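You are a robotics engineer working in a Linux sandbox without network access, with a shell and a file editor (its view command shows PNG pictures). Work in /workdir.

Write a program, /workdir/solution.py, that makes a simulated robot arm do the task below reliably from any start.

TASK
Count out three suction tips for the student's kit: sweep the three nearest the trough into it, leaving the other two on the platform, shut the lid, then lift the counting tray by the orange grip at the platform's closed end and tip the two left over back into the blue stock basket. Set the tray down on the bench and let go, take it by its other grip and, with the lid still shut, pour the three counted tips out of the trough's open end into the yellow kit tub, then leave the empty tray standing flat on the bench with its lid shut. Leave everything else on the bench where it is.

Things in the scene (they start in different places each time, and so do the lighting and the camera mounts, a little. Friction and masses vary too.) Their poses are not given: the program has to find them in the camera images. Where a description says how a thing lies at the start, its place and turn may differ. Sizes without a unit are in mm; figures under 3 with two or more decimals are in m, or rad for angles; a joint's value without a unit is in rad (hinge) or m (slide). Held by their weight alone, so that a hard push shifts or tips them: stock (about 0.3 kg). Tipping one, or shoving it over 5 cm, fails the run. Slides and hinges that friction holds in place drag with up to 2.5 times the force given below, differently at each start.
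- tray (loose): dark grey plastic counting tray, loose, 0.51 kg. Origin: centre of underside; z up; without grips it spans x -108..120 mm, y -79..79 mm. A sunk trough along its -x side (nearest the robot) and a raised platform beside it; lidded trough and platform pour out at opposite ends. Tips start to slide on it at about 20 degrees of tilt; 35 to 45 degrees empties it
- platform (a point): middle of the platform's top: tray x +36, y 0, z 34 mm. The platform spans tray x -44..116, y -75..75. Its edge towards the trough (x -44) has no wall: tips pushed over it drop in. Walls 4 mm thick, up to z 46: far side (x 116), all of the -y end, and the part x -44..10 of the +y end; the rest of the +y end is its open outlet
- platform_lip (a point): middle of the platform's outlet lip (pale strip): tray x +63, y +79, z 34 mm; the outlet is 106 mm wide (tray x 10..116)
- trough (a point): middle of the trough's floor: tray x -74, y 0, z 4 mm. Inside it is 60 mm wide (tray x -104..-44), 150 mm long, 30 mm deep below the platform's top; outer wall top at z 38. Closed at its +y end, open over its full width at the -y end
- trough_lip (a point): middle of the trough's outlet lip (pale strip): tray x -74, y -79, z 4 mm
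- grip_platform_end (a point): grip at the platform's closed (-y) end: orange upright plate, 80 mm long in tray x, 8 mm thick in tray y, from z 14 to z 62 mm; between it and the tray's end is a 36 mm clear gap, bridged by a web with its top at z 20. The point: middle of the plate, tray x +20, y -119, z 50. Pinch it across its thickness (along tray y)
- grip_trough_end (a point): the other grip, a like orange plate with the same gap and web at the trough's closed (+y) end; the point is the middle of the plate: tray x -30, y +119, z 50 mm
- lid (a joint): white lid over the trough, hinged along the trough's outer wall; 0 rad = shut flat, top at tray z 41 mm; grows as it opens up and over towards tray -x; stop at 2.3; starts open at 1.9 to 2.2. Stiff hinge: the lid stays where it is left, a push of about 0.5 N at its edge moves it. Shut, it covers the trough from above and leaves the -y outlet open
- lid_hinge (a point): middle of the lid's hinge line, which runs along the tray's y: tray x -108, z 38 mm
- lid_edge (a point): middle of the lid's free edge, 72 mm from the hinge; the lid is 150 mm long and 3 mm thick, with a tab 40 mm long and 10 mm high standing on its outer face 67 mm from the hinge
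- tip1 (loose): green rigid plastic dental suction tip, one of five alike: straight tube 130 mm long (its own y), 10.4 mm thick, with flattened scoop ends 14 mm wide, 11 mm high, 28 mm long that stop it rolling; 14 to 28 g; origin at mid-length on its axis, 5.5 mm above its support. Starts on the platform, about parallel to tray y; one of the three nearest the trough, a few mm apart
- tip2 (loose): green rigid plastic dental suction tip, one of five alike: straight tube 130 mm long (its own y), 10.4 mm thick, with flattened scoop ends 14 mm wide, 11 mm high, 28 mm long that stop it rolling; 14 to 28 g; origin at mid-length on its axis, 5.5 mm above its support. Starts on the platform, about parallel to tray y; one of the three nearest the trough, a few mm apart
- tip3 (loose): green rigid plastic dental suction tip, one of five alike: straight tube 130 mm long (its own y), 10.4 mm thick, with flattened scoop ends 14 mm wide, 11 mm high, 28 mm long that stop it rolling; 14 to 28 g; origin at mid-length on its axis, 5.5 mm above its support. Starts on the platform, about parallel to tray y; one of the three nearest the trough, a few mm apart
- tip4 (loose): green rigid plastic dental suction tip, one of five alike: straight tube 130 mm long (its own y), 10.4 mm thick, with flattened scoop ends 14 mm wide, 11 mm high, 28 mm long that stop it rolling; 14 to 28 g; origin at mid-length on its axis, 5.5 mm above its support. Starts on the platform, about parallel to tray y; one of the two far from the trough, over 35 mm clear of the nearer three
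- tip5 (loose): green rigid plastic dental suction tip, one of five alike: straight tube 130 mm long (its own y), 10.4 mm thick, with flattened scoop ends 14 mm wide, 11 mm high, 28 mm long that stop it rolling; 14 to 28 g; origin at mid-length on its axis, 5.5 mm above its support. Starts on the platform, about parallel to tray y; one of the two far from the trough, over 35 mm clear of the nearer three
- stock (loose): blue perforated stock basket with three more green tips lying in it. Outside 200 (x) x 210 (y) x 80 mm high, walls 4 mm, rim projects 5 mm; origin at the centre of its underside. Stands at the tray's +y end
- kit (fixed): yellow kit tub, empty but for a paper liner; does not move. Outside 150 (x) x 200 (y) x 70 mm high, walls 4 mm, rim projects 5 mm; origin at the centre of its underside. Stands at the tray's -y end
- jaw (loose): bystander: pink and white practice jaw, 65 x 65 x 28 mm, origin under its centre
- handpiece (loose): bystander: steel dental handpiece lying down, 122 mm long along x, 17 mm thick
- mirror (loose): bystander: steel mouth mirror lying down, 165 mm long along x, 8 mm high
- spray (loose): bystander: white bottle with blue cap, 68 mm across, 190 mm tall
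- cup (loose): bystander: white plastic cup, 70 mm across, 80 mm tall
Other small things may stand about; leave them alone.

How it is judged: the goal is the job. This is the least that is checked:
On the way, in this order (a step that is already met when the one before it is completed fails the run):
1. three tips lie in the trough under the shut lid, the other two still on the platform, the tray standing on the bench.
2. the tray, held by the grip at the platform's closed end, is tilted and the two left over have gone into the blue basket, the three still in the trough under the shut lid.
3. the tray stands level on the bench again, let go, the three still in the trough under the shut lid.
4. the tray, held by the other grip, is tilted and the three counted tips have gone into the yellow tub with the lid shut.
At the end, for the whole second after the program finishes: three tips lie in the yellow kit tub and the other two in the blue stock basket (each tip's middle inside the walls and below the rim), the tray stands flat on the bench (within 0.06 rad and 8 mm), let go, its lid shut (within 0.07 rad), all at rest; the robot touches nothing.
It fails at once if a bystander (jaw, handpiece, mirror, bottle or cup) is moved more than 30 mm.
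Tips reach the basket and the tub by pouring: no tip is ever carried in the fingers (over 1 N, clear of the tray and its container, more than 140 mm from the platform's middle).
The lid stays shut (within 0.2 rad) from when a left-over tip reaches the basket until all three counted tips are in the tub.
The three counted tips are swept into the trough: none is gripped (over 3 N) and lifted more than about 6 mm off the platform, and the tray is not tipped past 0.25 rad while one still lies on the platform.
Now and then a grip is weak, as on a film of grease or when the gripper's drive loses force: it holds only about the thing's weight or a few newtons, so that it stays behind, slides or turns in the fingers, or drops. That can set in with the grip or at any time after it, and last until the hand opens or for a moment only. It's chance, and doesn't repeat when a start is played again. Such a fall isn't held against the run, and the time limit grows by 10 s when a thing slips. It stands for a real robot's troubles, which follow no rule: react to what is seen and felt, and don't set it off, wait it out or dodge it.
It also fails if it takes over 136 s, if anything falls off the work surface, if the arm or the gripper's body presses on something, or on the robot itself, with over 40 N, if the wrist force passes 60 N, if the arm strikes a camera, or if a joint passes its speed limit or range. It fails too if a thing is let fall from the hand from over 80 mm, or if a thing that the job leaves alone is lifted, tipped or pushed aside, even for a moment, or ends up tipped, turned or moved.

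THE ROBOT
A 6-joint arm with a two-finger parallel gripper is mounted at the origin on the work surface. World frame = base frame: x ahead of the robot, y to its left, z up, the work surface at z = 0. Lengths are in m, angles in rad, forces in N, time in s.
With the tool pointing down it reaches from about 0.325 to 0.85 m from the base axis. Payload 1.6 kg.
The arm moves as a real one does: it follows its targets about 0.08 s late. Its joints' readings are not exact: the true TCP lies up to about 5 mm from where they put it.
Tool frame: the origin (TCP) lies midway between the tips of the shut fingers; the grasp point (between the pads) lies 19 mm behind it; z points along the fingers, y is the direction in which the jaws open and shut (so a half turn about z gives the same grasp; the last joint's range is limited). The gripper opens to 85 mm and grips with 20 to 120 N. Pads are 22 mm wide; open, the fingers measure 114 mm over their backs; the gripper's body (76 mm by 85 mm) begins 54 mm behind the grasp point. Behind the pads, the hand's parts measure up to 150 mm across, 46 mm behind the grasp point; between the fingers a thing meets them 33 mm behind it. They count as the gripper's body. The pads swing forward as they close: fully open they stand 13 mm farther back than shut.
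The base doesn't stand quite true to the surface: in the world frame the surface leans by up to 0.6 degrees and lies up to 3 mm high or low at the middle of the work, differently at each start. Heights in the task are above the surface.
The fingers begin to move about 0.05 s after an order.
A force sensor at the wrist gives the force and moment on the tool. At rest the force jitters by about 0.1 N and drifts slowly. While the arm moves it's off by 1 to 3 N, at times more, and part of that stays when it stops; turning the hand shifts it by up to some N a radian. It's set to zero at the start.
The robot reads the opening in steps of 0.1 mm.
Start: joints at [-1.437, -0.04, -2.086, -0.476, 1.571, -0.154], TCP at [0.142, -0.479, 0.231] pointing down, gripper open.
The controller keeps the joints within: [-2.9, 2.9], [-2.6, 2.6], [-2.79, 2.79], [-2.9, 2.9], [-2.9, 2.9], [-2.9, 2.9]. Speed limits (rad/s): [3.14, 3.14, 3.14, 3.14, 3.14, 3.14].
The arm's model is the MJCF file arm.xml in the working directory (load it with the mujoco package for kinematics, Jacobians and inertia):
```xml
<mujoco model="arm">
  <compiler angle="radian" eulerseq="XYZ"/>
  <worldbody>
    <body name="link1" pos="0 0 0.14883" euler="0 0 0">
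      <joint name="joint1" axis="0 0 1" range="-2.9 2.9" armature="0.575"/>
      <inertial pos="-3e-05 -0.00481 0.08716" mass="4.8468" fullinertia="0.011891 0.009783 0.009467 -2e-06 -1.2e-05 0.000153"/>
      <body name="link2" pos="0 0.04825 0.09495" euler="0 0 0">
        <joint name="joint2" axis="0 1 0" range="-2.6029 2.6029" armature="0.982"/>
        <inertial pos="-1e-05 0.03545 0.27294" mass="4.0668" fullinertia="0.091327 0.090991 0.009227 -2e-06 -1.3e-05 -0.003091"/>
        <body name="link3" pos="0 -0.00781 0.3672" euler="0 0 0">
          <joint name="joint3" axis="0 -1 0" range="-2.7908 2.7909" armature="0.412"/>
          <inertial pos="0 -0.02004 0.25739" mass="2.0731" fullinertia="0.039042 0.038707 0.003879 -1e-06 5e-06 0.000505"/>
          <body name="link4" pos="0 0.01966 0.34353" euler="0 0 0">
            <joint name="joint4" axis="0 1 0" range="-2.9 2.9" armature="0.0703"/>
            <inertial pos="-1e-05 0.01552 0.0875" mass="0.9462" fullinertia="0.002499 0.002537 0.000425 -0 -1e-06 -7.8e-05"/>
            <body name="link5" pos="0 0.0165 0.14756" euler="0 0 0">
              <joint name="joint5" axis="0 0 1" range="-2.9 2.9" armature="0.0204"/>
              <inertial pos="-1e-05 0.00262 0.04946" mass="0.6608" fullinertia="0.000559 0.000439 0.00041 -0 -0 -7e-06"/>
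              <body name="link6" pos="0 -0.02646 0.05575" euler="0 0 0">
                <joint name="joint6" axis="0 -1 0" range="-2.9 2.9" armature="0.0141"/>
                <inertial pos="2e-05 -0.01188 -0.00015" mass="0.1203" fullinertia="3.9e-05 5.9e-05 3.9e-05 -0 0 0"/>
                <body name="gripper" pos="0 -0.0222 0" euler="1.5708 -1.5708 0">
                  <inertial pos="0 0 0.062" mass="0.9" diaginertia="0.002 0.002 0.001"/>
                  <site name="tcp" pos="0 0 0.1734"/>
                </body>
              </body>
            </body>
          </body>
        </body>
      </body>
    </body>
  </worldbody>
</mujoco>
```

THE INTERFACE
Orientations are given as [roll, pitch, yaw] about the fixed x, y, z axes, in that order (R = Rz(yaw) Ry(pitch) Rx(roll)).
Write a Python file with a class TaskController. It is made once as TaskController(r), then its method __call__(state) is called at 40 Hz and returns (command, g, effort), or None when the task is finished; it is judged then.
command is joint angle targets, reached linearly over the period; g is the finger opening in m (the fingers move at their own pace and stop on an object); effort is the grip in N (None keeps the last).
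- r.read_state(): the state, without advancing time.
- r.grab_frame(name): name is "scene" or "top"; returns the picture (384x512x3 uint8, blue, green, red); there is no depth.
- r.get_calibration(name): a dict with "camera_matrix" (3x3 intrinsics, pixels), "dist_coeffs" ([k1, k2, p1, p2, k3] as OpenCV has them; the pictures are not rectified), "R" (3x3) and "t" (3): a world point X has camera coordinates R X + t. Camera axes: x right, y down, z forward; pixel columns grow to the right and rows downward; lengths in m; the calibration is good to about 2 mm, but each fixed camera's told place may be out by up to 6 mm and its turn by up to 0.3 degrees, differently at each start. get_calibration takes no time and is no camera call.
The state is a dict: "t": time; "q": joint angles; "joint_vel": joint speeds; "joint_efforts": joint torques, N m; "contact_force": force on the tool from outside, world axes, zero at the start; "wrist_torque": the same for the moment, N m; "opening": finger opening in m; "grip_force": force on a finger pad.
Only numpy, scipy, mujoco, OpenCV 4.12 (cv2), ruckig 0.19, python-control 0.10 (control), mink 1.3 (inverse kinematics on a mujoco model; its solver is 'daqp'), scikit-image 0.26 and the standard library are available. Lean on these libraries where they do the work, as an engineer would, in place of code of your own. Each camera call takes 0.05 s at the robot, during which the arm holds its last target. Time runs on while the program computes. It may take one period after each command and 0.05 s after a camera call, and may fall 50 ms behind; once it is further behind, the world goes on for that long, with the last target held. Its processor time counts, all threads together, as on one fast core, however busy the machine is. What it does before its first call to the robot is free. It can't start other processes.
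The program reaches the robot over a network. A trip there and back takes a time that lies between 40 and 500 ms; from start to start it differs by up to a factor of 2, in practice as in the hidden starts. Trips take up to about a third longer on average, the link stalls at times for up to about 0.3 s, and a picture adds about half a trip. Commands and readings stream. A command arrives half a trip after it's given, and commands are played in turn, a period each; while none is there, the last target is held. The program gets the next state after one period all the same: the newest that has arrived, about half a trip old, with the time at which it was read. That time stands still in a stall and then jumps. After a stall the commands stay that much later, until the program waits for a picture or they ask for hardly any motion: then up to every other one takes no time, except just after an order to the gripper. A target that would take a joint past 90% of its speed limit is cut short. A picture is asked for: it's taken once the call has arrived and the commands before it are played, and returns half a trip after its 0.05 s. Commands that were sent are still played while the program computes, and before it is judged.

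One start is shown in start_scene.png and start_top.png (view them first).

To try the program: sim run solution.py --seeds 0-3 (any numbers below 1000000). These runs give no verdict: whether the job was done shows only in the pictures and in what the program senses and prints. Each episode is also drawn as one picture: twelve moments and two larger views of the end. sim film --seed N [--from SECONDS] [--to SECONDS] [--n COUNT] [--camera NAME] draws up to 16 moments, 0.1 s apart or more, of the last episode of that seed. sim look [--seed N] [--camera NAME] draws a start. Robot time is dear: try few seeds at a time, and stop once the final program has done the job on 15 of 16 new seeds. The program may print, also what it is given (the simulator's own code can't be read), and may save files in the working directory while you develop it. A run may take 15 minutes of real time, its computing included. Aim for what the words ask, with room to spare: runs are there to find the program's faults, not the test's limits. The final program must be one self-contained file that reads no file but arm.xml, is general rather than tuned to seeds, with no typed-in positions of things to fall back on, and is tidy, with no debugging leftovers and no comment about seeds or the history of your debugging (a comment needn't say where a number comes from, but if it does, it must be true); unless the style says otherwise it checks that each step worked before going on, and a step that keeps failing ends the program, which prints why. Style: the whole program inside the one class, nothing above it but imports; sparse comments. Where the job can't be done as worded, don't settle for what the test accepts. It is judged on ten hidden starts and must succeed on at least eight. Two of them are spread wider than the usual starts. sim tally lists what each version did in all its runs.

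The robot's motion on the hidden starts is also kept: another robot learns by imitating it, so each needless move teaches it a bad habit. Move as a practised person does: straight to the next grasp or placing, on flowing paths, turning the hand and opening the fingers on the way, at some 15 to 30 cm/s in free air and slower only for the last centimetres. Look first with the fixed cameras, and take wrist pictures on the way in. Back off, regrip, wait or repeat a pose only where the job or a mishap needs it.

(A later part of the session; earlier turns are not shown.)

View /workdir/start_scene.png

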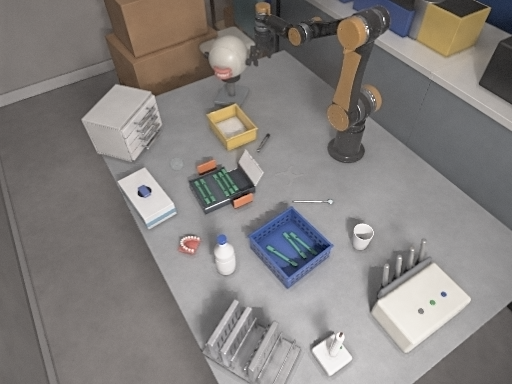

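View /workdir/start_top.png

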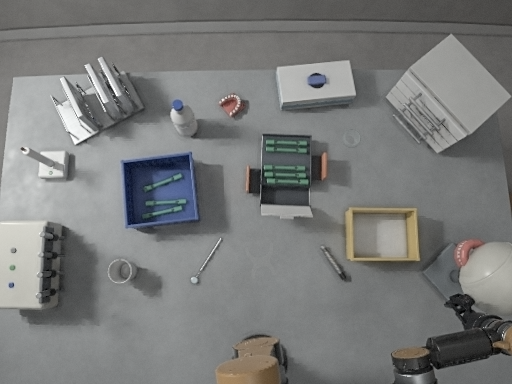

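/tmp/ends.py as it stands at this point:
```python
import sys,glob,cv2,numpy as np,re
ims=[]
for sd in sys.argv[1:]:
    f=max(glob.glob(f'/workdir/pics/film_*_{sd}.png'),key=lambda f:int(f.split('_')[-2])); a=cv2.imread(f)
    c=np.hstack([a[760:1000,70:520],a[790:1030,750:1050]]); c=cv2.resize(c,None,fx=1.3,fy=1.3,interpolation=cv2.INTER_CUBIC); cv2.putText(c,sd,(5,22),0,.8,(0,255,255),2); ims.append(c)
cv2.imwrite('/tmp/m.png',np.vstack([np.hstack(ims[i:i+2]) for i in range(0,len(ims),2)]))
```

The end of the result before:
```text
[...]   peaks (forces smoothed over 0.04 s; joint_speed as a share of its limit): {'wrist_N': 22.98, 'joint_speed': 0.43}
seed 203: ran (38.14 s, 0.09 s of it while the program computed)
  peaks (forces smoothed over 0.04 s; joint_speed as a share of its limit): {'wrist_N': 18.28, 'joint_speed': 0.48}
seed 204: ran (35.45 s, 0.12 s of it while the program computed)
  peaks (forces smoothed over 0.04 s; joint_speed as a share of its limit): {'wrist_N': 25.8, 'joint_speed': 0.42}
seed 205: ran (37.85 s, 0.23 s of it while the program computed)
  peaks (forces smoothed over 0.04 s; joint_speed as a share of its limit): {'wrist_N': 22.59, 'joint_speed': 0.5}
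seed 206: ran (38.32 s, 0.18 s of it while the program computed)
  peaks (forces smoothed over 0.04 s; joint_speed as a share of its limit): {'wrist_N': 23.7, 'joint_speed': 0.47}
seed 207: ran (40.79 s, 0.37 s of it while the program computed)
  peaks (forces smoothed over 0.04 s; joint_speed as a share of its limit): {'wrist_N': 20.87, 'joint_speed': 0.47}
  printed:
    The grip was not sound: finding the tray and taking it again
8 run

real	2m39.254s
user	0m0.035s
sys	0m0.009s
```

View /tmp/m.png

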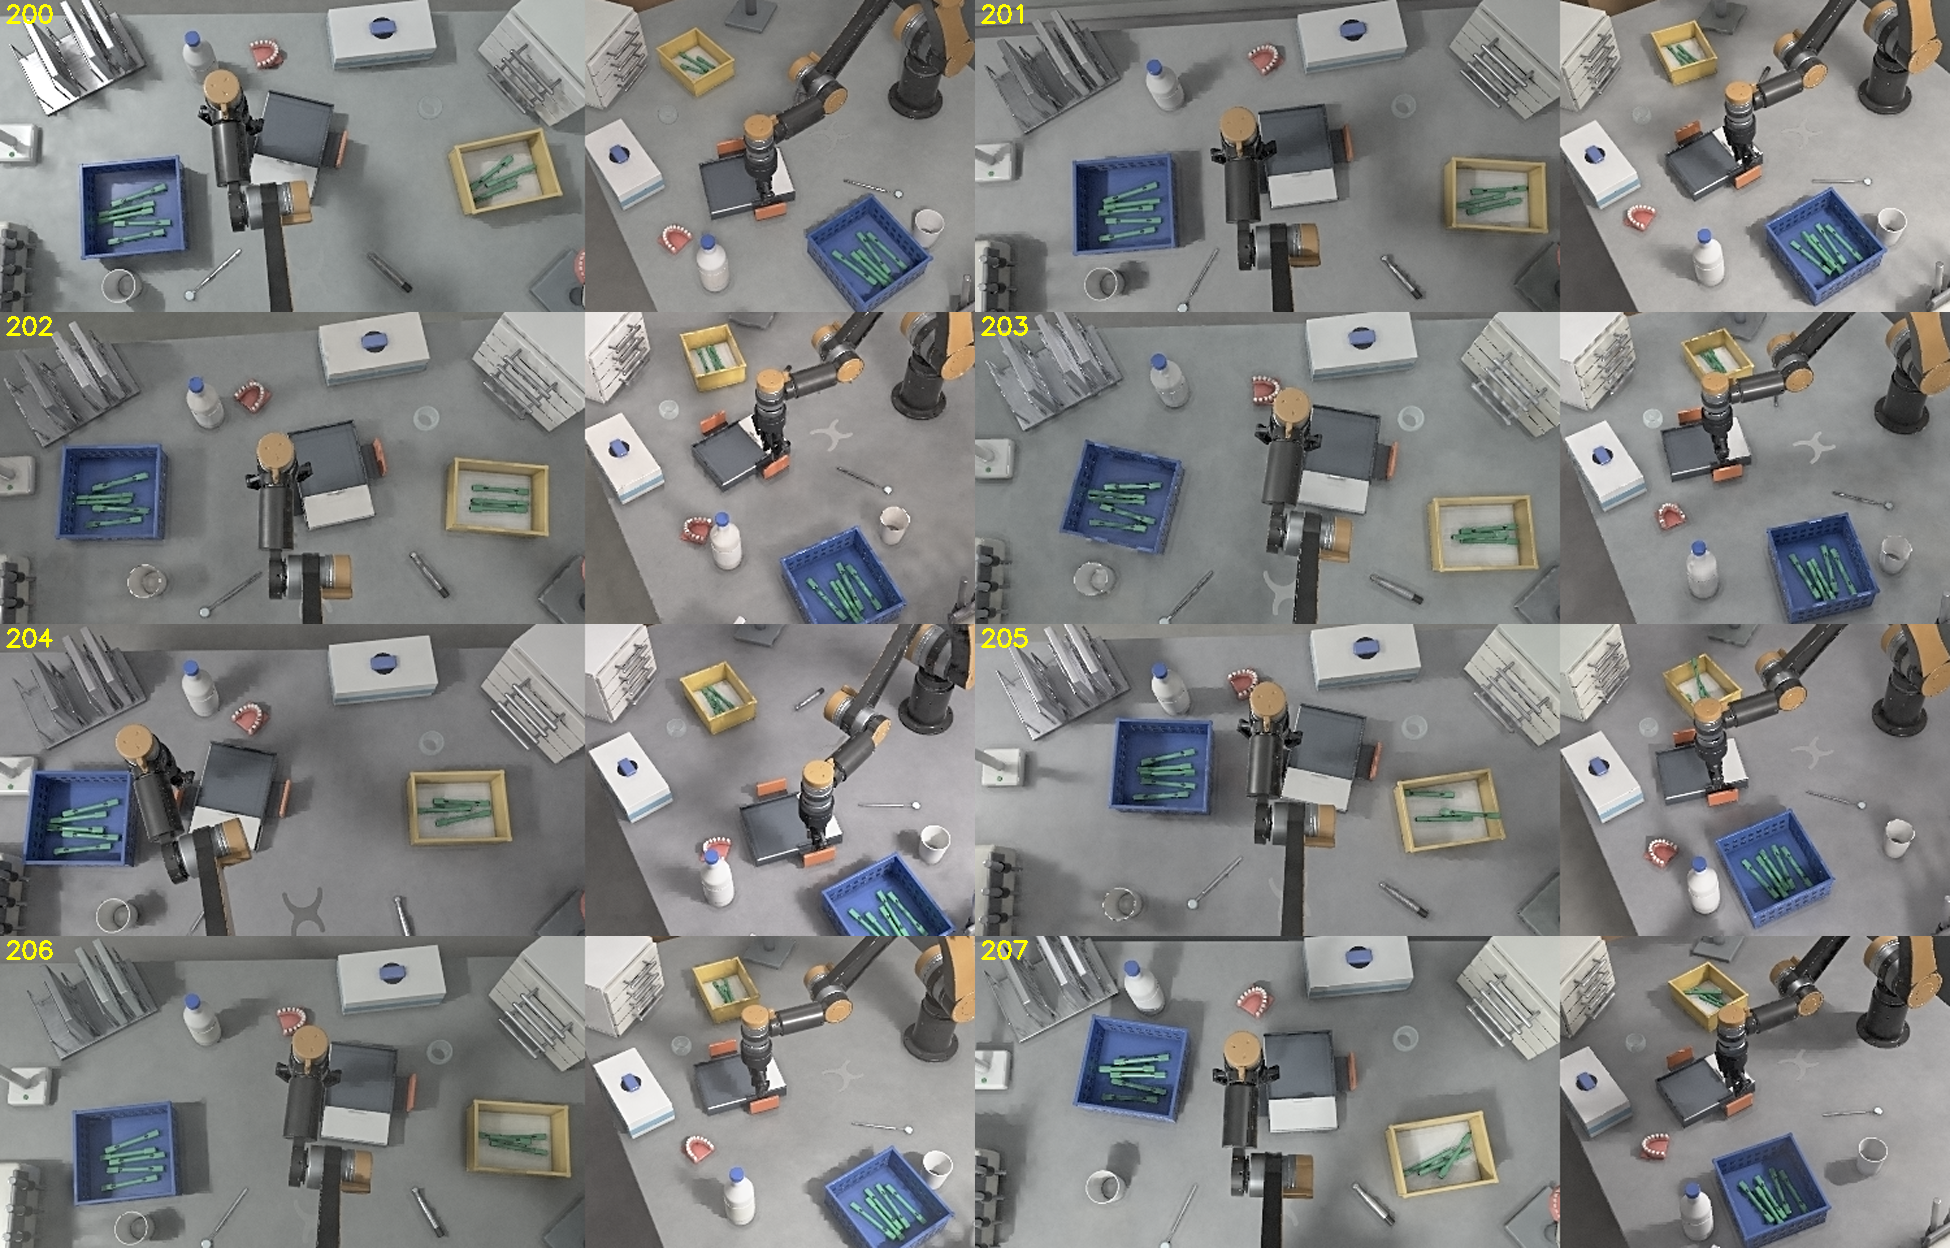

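```bash
cd /workdir; sim film --seed 205 --from 30.3 --to 32.4 --n 16 --camera scene; f=$(ls -t pics/part_*_205.png | head -1); python -c "
import cv2,numpy as np
a=cv2.imread('$f'); print(a.shape); H,W=a.shape[0]//4,a.shape[1]//4
t=[cv2.resize(a[i*H:(i+1)*H,j*W:(j+1)*W][int(H*.18):int(H*.58),int(W*.28):int(W*.58)],(440,440),interpolation=cv2.INTER_CUBIC) for i in range(4) for j in range(4)]
cv2.imwrite('/tmp/m.png',np.vstack([np.hstack(t[i:i+4]) for i in range(0,16,4)]))"
```

View /tmp/m.png

```text
picture: /workdir/pics/part_3_205.png
(900, 1200, 3)
```

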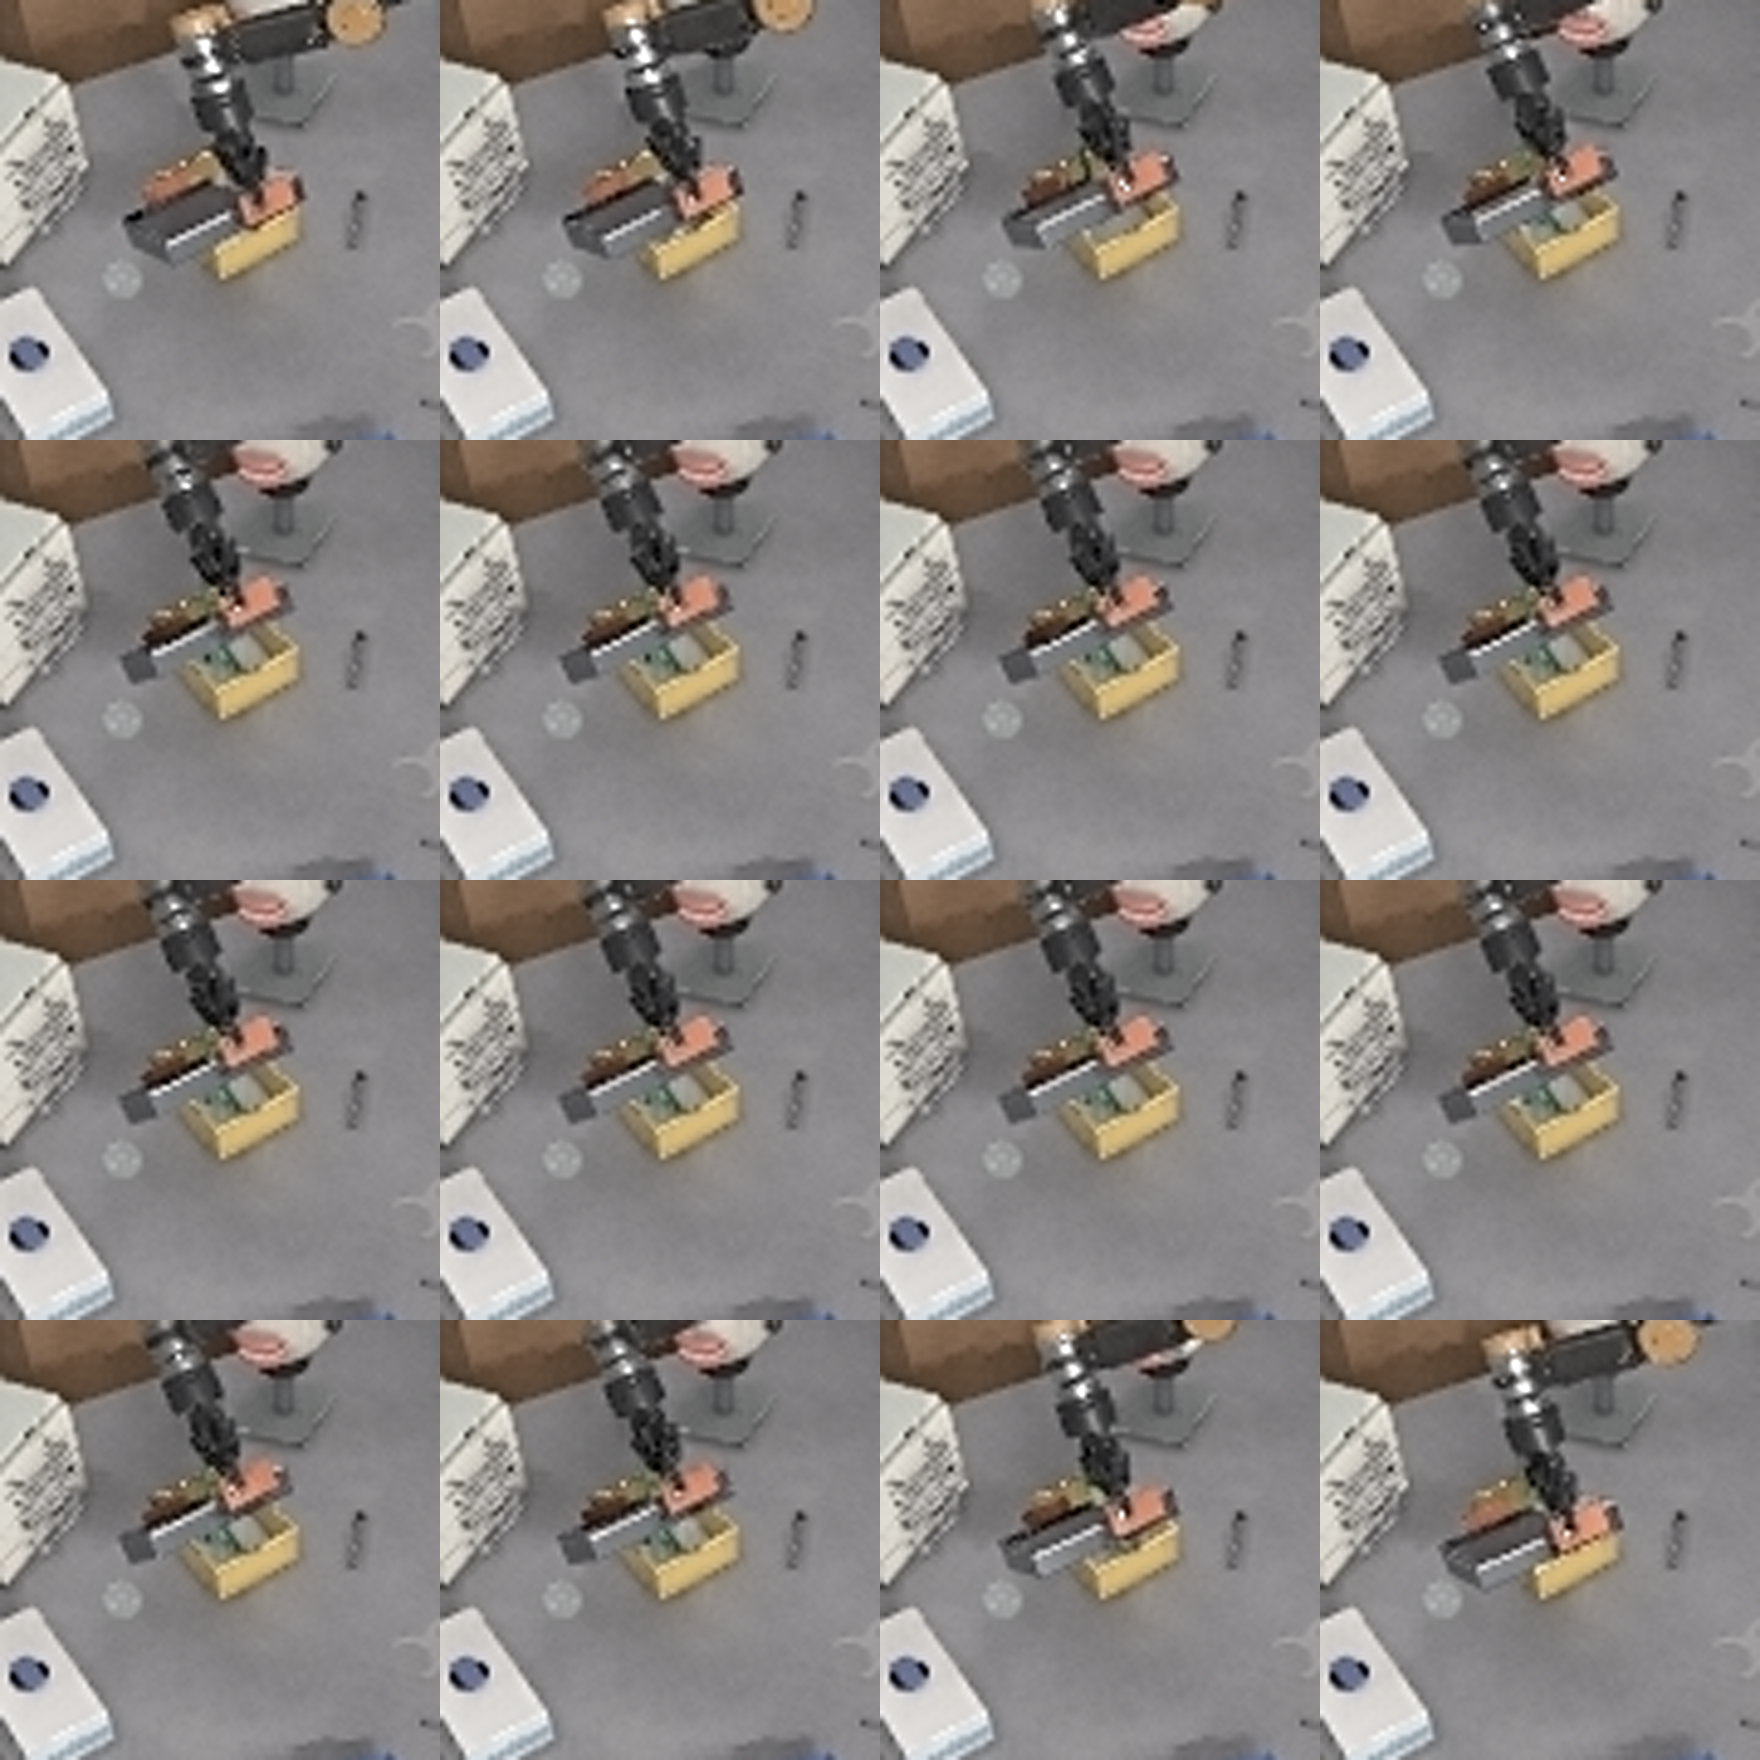

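```bash
cd /workdir; cat > /tmp/mc.py <<'E'
import mujoco,numpy as np,itertools,multiprocessing as mp
def run(a):
    off,h,rate,seed=a; g=np.random.default_rng(seed); mu=g.uniform(.3,.5); mt=g.uniform(.4,1.0); off+=g.normal(0,.004)
    B=lambda p,s,f:f'<geom type="box" pos="{p[0]} {p[1]} {p[2]}" size="{s[0]} {s[1]} {s[2]}" friction="{f}"/>'
    tub=B((0,0,.002),(.075,.1,.002),mt)+''.join(B((s*.073,0,.035),(.002,.1,.035),mt)+B((0,s*.098,.035),(.075,.002,.035),mt)+B((0,s*.1,.068),(.08,.005,.002),mt) for s in(-1,1))
    tray=B((0,.079,-.002),(.034,.079,.002),mu)+B((-.032,.079,.015),(.002,.079,.019),mu)+B((.11,.079,.013),(.08,.079,.017),mu)+B((0,.156,.015),(.034,.002,.019),mu)+B((0,.079,.0355),(.036,.075,.0015),mu)+B((.094,-.04,.034),(.04,.004,.024),mu)
    tips=''
    for i in range(3):
        m=g.uniform(.014,.028)
        tips+=f'<body pos="{g.uniform(-.012,.02)} {off+.087+g.uniform(-.004,0)} {h+.006+i*.0112}" euler="0 0 {g.normal(0,2)}"><freejoint/><geom type="capsule" size=".0052" fromto="0 -.05 0 0 .05 0" mass="{m*.6}" friction="{mu}"/>'+''.join(f'<geom type="box" pos="0 {s*.051} 0" size=".007 .014 .0055" mass="{m*.2}" friction="{mu}"/>' for s in(-1,1))+'</body>'
    m=mujoco.MjModel.from_xml_string(f'<mujoco><option timestep=".002" cone="elliptic" impratio="10" integrator="implicitfast"/><default><geom solref=".006 1"/></default><worldbody><geom type="plane" size="1 1 1"/>{tub}<body pos="0 {off} {h}" gravcomp="1"><joint name="s" type="slide" axis="0 1 0" armature="1"/><joint name="j" axis="1 0 0" armature=".05"/>{tray}</body>{tips}</worldbody><actuator><position joint="s" kp="5000" kv="200"/><position joint="j" kp="300" kv="10"/></actuator></mujoco>')
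    d=mujoco.MjData(m); T=.768/rate
    for k in range(int((T+3)/.002)):
        t=k*.002-.4; d.ctrl[:]=np.clip(t-T-1,0,1)*.2,np.clip(t*rate,0,.768)-np.clip((t-T-1)*.8,0,.768); mujoco.mj_step(m,d)
    P=d.xpos[2:]; out=((abs(P[:,0])>.071)|(abs(P[:,1])>.096)|(P[:,2]>.07)).any()
    return out,((P[:,2]>.03)&(P[:,1]<0)).any(),((P[:,2]>.03)&(P[:,1]>0)).any(),P[:,1].mean()*10
if __name__=='__main__':
    with mp.Pool(4) as p:
        for h,rate,off in itertools.product((.111,.1),(.56,.35),(.03,.045,.06)):
            r=np.mean(p.map(run,[(off,h,rate,s) for s in range(150)]),0); print(h,rate,off,'out %.1f%% leanfar %.1f%% leannear %.1f%% y %.0f'%tuple(r*100),flush=True)
E
time python /tmp/mc.py
```

```text
0.111 0.56 0.03 out 5.3% leanfar 24.0% leannear 13.3% y 16
0.111 0.56 0.045 out 5.3% leanfar 23.3% leannear 31.3% y 26
0.111 0.56 0.06 out 5.3% leanfar 22.0% leannear 75.3% y 35
0.111 0.35 0.03 out 7.3% leanfar 29.3% leannear 15.3% y 20
0.111 0.35 0.045 out 7.3% leanfar 22.7% leannear 29.3% y 31
0.111 0.35 0.06 out 7.3% leanfar 17.3% leannear 68.7% y 39
0.1 0.56 0.03 out 5.3% leanfar 5.3% leannear 12.0% y 23
0.1 0.56 0.045 out 5.3% leanfar 7.3% leannear 47.3% y 32
0.1 0.56 0.06 out 5.3% leanfar 6.7% leannear 87.3% y 40
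0.1 0.35 0.03 out 7.3% leanfar 6.7% leannear 17.3% y 26
0.1 0.35 0.045 out 7.3% leanfar 10.0% leannear 44.0% y 35
0.1 0.35 0.06 out 6.7% leanfar 6.0% leannear 85.3% y 43

real	0m58.027s
user	3m33.299s
sys	0m0.243s
```

```bash
cd /workdir; sed -i 's/mt=g.uniform(.4,1.0)/mt=g.uniform(.3,.6)/; s/{g.uniform(-.012,.02)} /{(-.02+i*.018+g.uniform(-.002,.002)) if seed%2 else (.004,.02,.012)[i]} /; s/{h+.006+i\*.0112}/{h+.006+(0 if seed%2 or i<2 else .0112)}/; s/((.111,.1),(.56,.35),(.03,.045,.06))/((.111,.103,.096),(.56,.8),(.025,.035,.045))/; s/range(150)/range(200)/' /tmp/mc.py; time python /tmp/mc.py
```

```text
0.111 0.56 0.025 out 0.0% leanfar 4.0% leannear 1.0% y 1
0.111 0.56 0.035 out 0.0% leanfar 3.5% leannear 3.0% y 8
0.111 0.56 0.045 out 0.0% leanfar 2.5% leannear 4.5% y 13
0.111 0.8 0.025 out 0.0% leanfar 10.5% leannear 0.0% y -0
0.111 0.8 0.035 out 0.0% leanfar 10.0% leannear 2.0% y 6
0.111 0.8 0.045 out 0.0% leanfar 10.0% leannear 6.0% y 11
0.103 0.56 0.025 out 0.0% leanfar 0.5% leannear 0.0% y 2
0.103 0.56 0.035 out 0.0% leanfar 1.5% leannear 2.0% y 7
0.103 0.56 0.045 out 0.0% leanfar 0.5% leannear 4.5% y 11
0.103 0.8 0.025 out 0.0% leanfar 4.0% leannear 0.0% y 2
0.103 0.8 0.035 out 0.0% leanfar 4.0% leannear 0.5% y 8
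0.103 0.8 0.045 out 0.0% leanfar 5.0% leannear 8.5% y 11
0.096 0.56 0.025 out 0.0% leanfar 0.5% leannear 0.5% y 2
0.096 0.56 0.035 out 0.0% leanfar 0.5% leannear 1.5% y 7
0.096 0.56 0.045 out 0.0% leanfar 0.0% leannear 5.0% y 12
0.096 0.8 0.025 out 0.0% leanfar 0.0% leannear 0.0% y 4
0.096 0.8 0.035 out 0.0% leanfar 0.0% leannear 0.0% y 9
0.096 0.8 0.045 out 0.0% leanfar 0.5% leannear 12.5% y 13

real	1m43.218s
user	6m31.852s
sys	0m0.440s
```

```bash
cd /workdir; sim run solution.py --seeds 208-215 | grep -v drawn; python /tmp/ends.py $(seq 208 215)
```

View /tmp/m.png

```text
seed 208: ran (37.88 s, 0.47 s of it while the program computed)
  peaks (forces smoothed over 0.04 s; joint_speed as a share of its limit): {'wrist_N': 19.1, 'joint_speed': 0.46}
  printed:
    The grip was not sound: finding the tray and taking it again
seed 209: ran (38.41 s, 0.12 s of it while the program computed)
  peaks (forces smoothed over 0.04 s; joint_speed as a share of its limit): {'wrist_N': 24.44, 'joint_speed': 0.43}
seed 210: ran (37.69 s, 0.17 s of it while the program computed)
  peaks (forces smoothed over 0.04 s; joint_speed as a share of its limit): {'wrist_N': 23.3, 'joint_speed': 0.39}
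seed 211: ran (36.26 s, 0.23 s of it while the program computed)
  peaks (forces smoothed over 0.04 s; joint_speed as a share of its limit): {'wrist_N': 22.09, 'joint_speed': 0.45}
seed 212: ran (34.21 s, 0.12 s of it while the program computed)
  peaks (forces smoothed over 0.04 s; joint_speed as a share of its limit): {'wrist_N': 21.34, 'joint_speed': 0.42}
seed 213: ran (39.33 s, 0.14 s of it while the program computed)
  peaks (forces smoothed over 0.04 s; joint_speed as a share of its limit): {'wrist_N': 23.48, 'joint_speed': 0.42}
seed 214: ran (35.76 s, 0.18 s of it while the program computed)
  peaks (forces smoothed over 0.04 s; joint_speed as a share of its limit): {'wrist_N': 26.66, 'joint_speed': 0.5}
seed 215: ran (35.3 s, 0.12 s of it while the program computed)
  peaks (forces smoothed over 0.04 s; joint_speed as a share of its limit): {'wrist_N': 21.75, 'joint_speed': 0.47}
8 run
```

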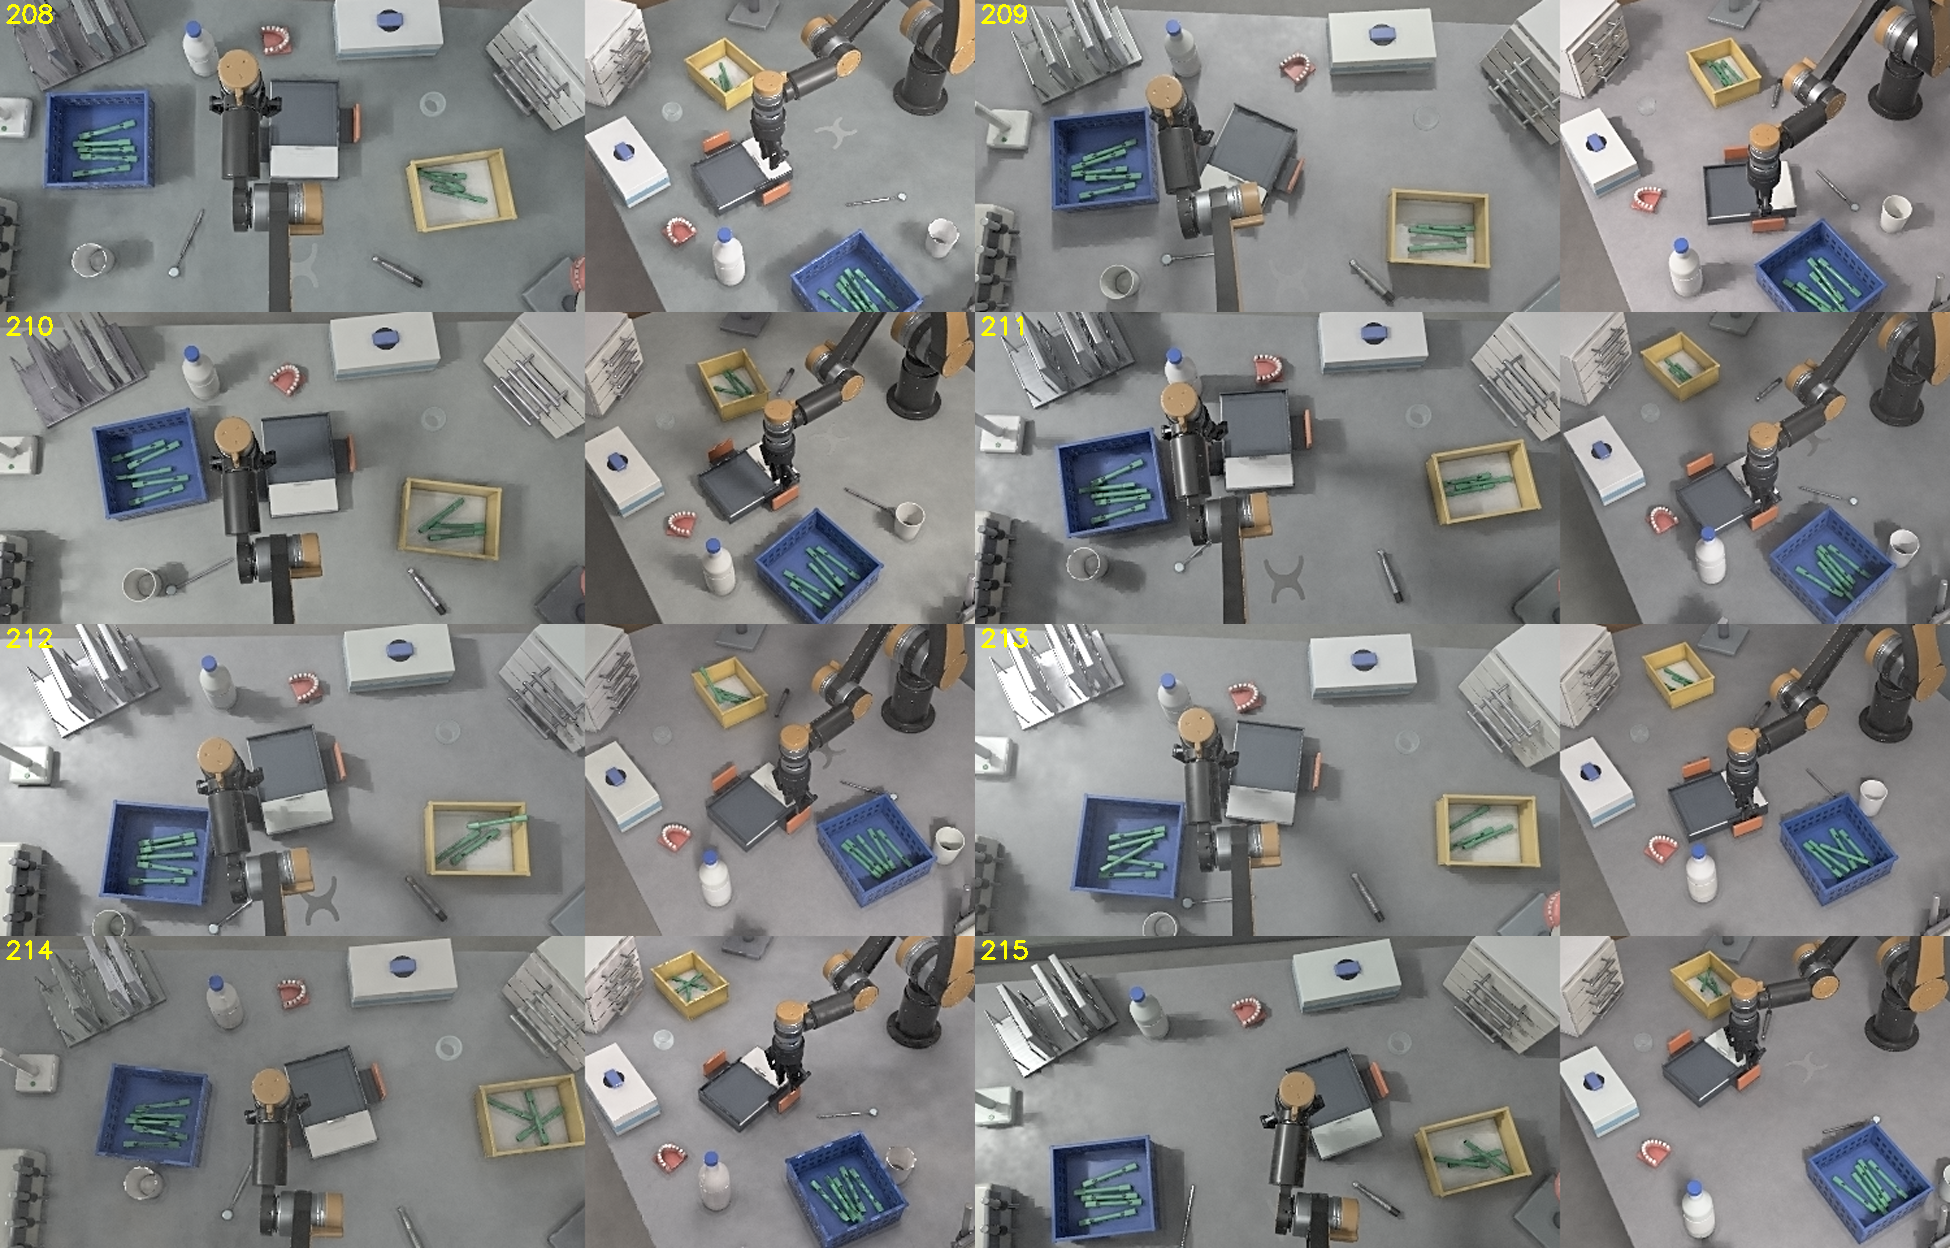

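```bash
cd /workdir; sim film --seed 208 --from 27 --to 37.8 --n 16; sim film --seed 201 --from 14 --to 35 --n 16; sim film --seed 207 --from 14 --to 35 --n 16; python -c "
import cv2,numpy as np,glob,os
rows=[]
for s in (208,201,207):
    a=cv2.imread(max(glob.glob(f'pics/part_*_{s}.png'),key=os.path.getmtime)); H,W=225,300
    t=[]
    for i in range(4):
      for j in range(4):
        c=a[i*H:(i+1)*H,j*W:(j+1)*W]; z=cv2.resize(c[45:195,85:225],(240,257),interpolation=cv2.INTER_CUBIC); z[:14,:80]=c[:14,:80]; t.append(z)
    rows+=[np.hstack(t[:8]),np.hstack(t[8:])]
cv2.imwrite('/tmp/m.png',np.vstack(rows))"; sim tally | tail -15; rm -f dev.py core.py grab.py; ls; head -12 solution.py
```

View /tmp/m.png

```text
picture: /workdir/pics/part_4_208.png
picture: /workdir/pics/part_5_201.png
picture: /workdir/pics/part_6_207.png
version 1, grab.py: 2 runs, on seeds 0-1; peak wrist force 0 N, highest fall 0 mm, largest shift of a thing to be left alone 0 mm
version 2, grab.py: 14 runs, on seeds 2-15; peak wrist force 0 N, highest fall 0 mm, largest shift of a thing to be left alone 0 mm
version 3, core.py: 12 runs, on seeds 0-11; peak wrist force 4 N, highest fall 0 mm, largest shift of a thing to be left alone 0 mm
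version 4, dev.py: 1 runs, on seeds 0; peak wrist force 19 N, highest fall 10 mm, largest shift of a thing to be left alone 0 mm
version 5, dev.py: 1 runs, on seeds 0; peak wrist force 17 N, highest fall 18 mm, largest shift of a thing to be left alone 0 mm
version 6, dev.py: 2 runs, on seeds 0-1; peak wrist force 23 N, highest fall 48 mm, largest shift of a thing to be left alone 0 mm
version 7, dev.py: 8 runs, on seeds 2-9; peak wrist force 39 N, highest fall 53 mm, largest shift of a thing to be left alone 0 mm
version 8, dev.py: 4 runs, on seeds 10-13; peak wrist force 27 N, highest fall 53 mm, largest shift of a thing to be left alone 0 mm
version 9, dev.py: 4 runs, on seeds 14-17; peak wrist force 27 N, highest fall 60 mm, largest shift of a thing to be left alone 0 mm
version 10, dev.py: 8 runs, on seeds 100-107; peak wrist force 29 N, highest fall 54 mm, largest shift of a thing to be left alone 0 mm
version 11, solution.py as it stands: 16 runs, on seeds 200-215; peak wrist force 27 N, highest fall 57 mm, largest shift of a thing to be left alone 0 mm
arm.xml
data
go.sh
hook.txt
pics
solution.py
start_scene.png
start_top.png
import collections
import itertools

import cv2
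import mujoco
import numpy as np
from scipy.optimize import least_squares
from scipy.spatial.transform import Rotation
from skimage.measure import find_contours


class TaskController:
```

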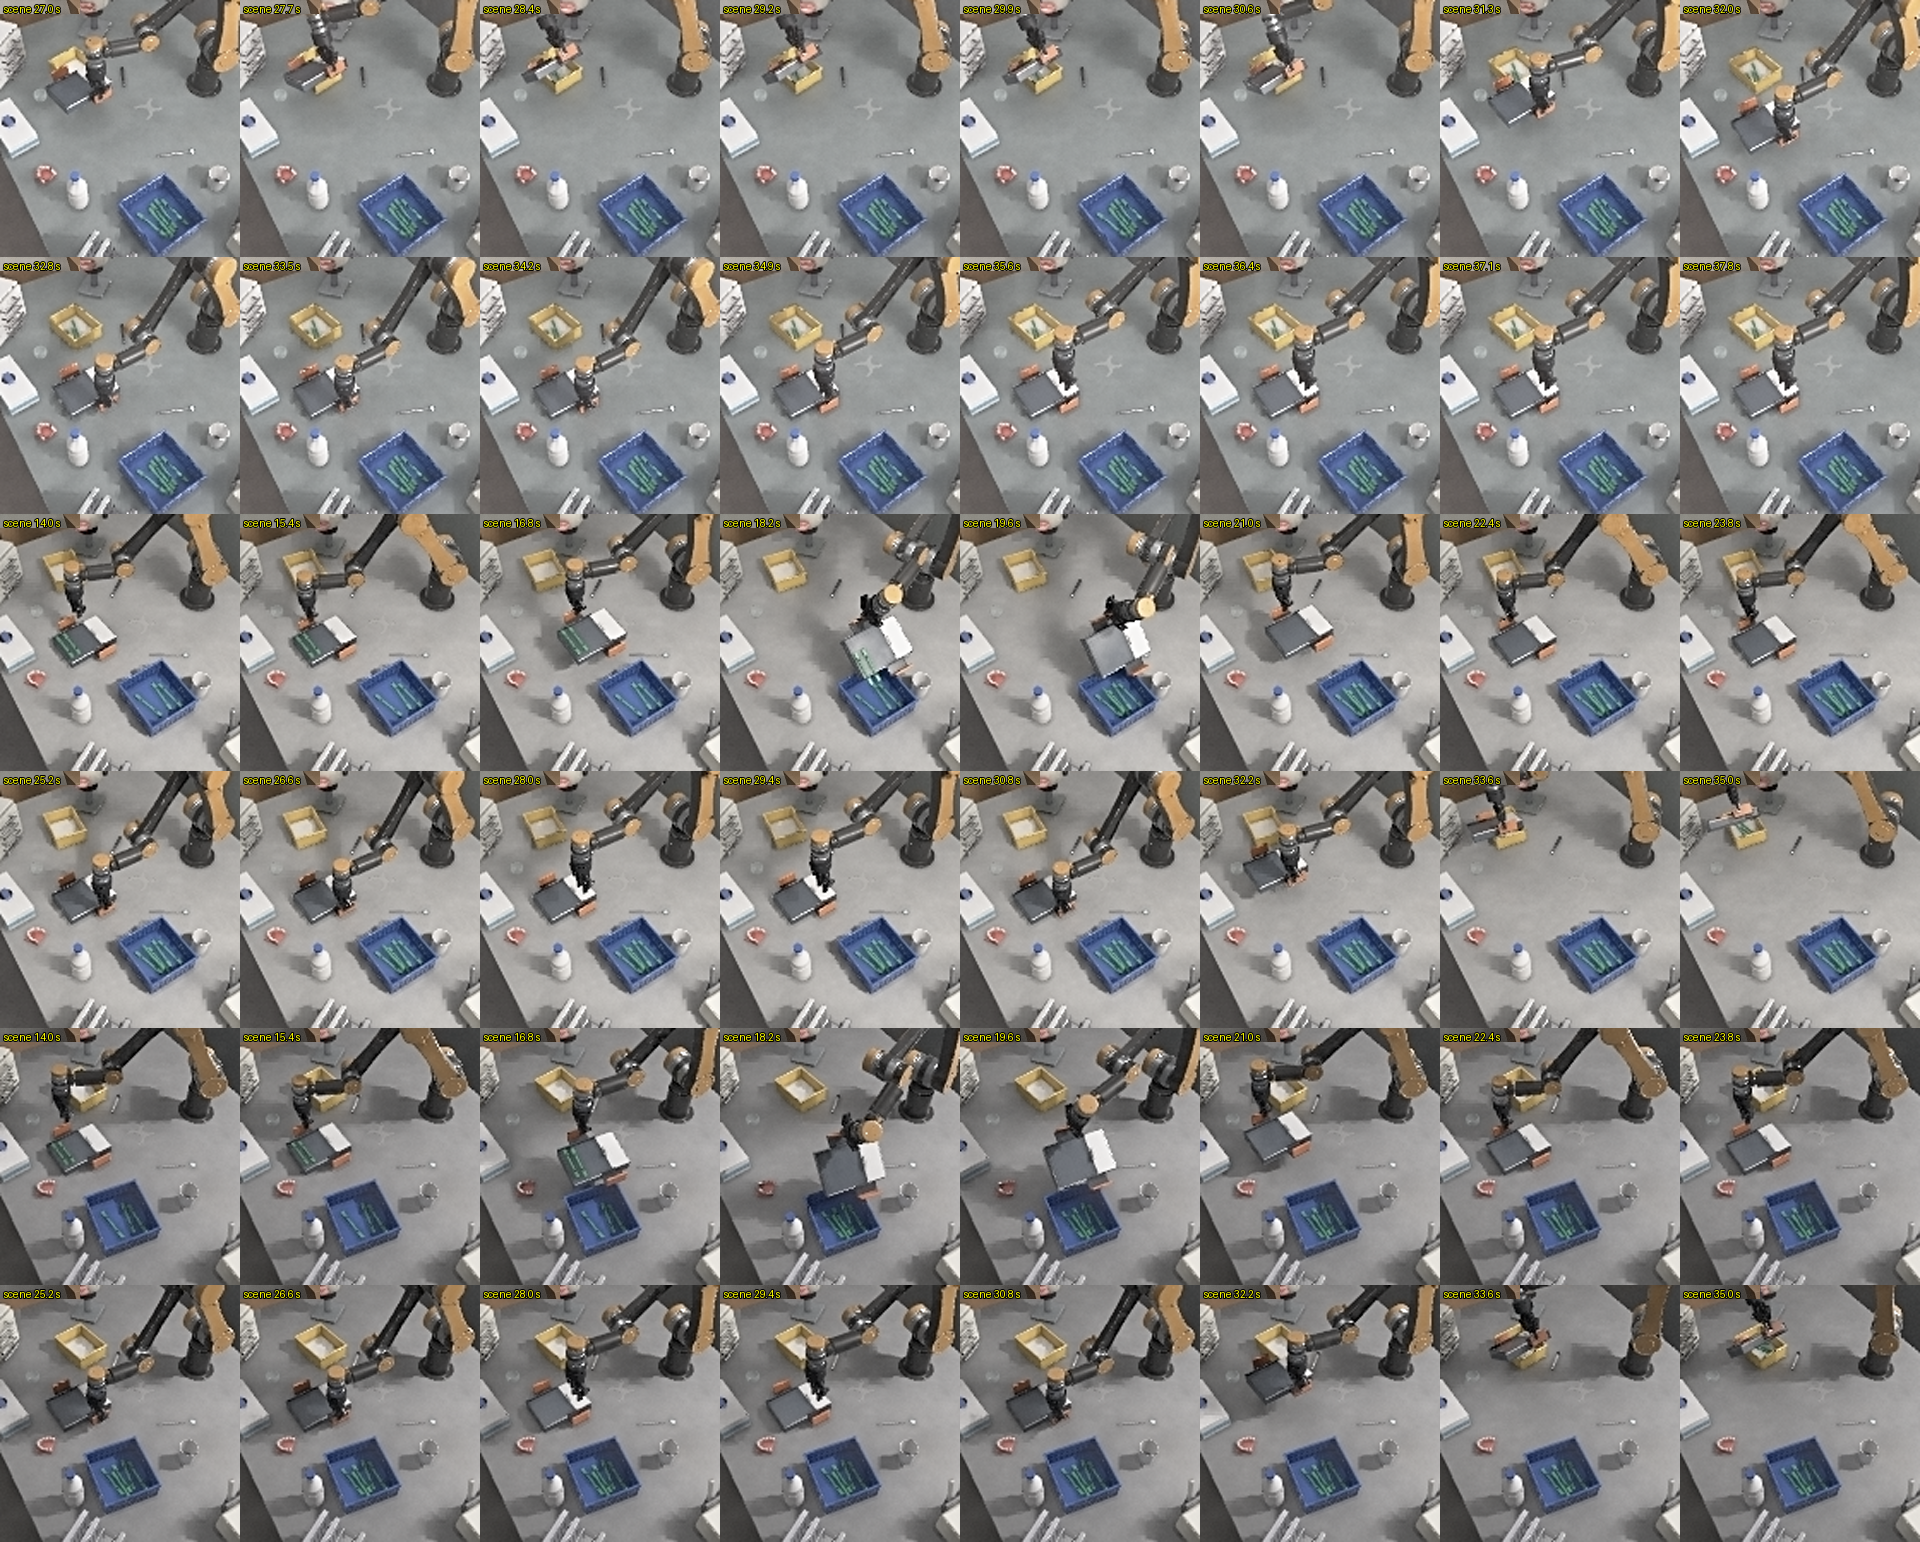

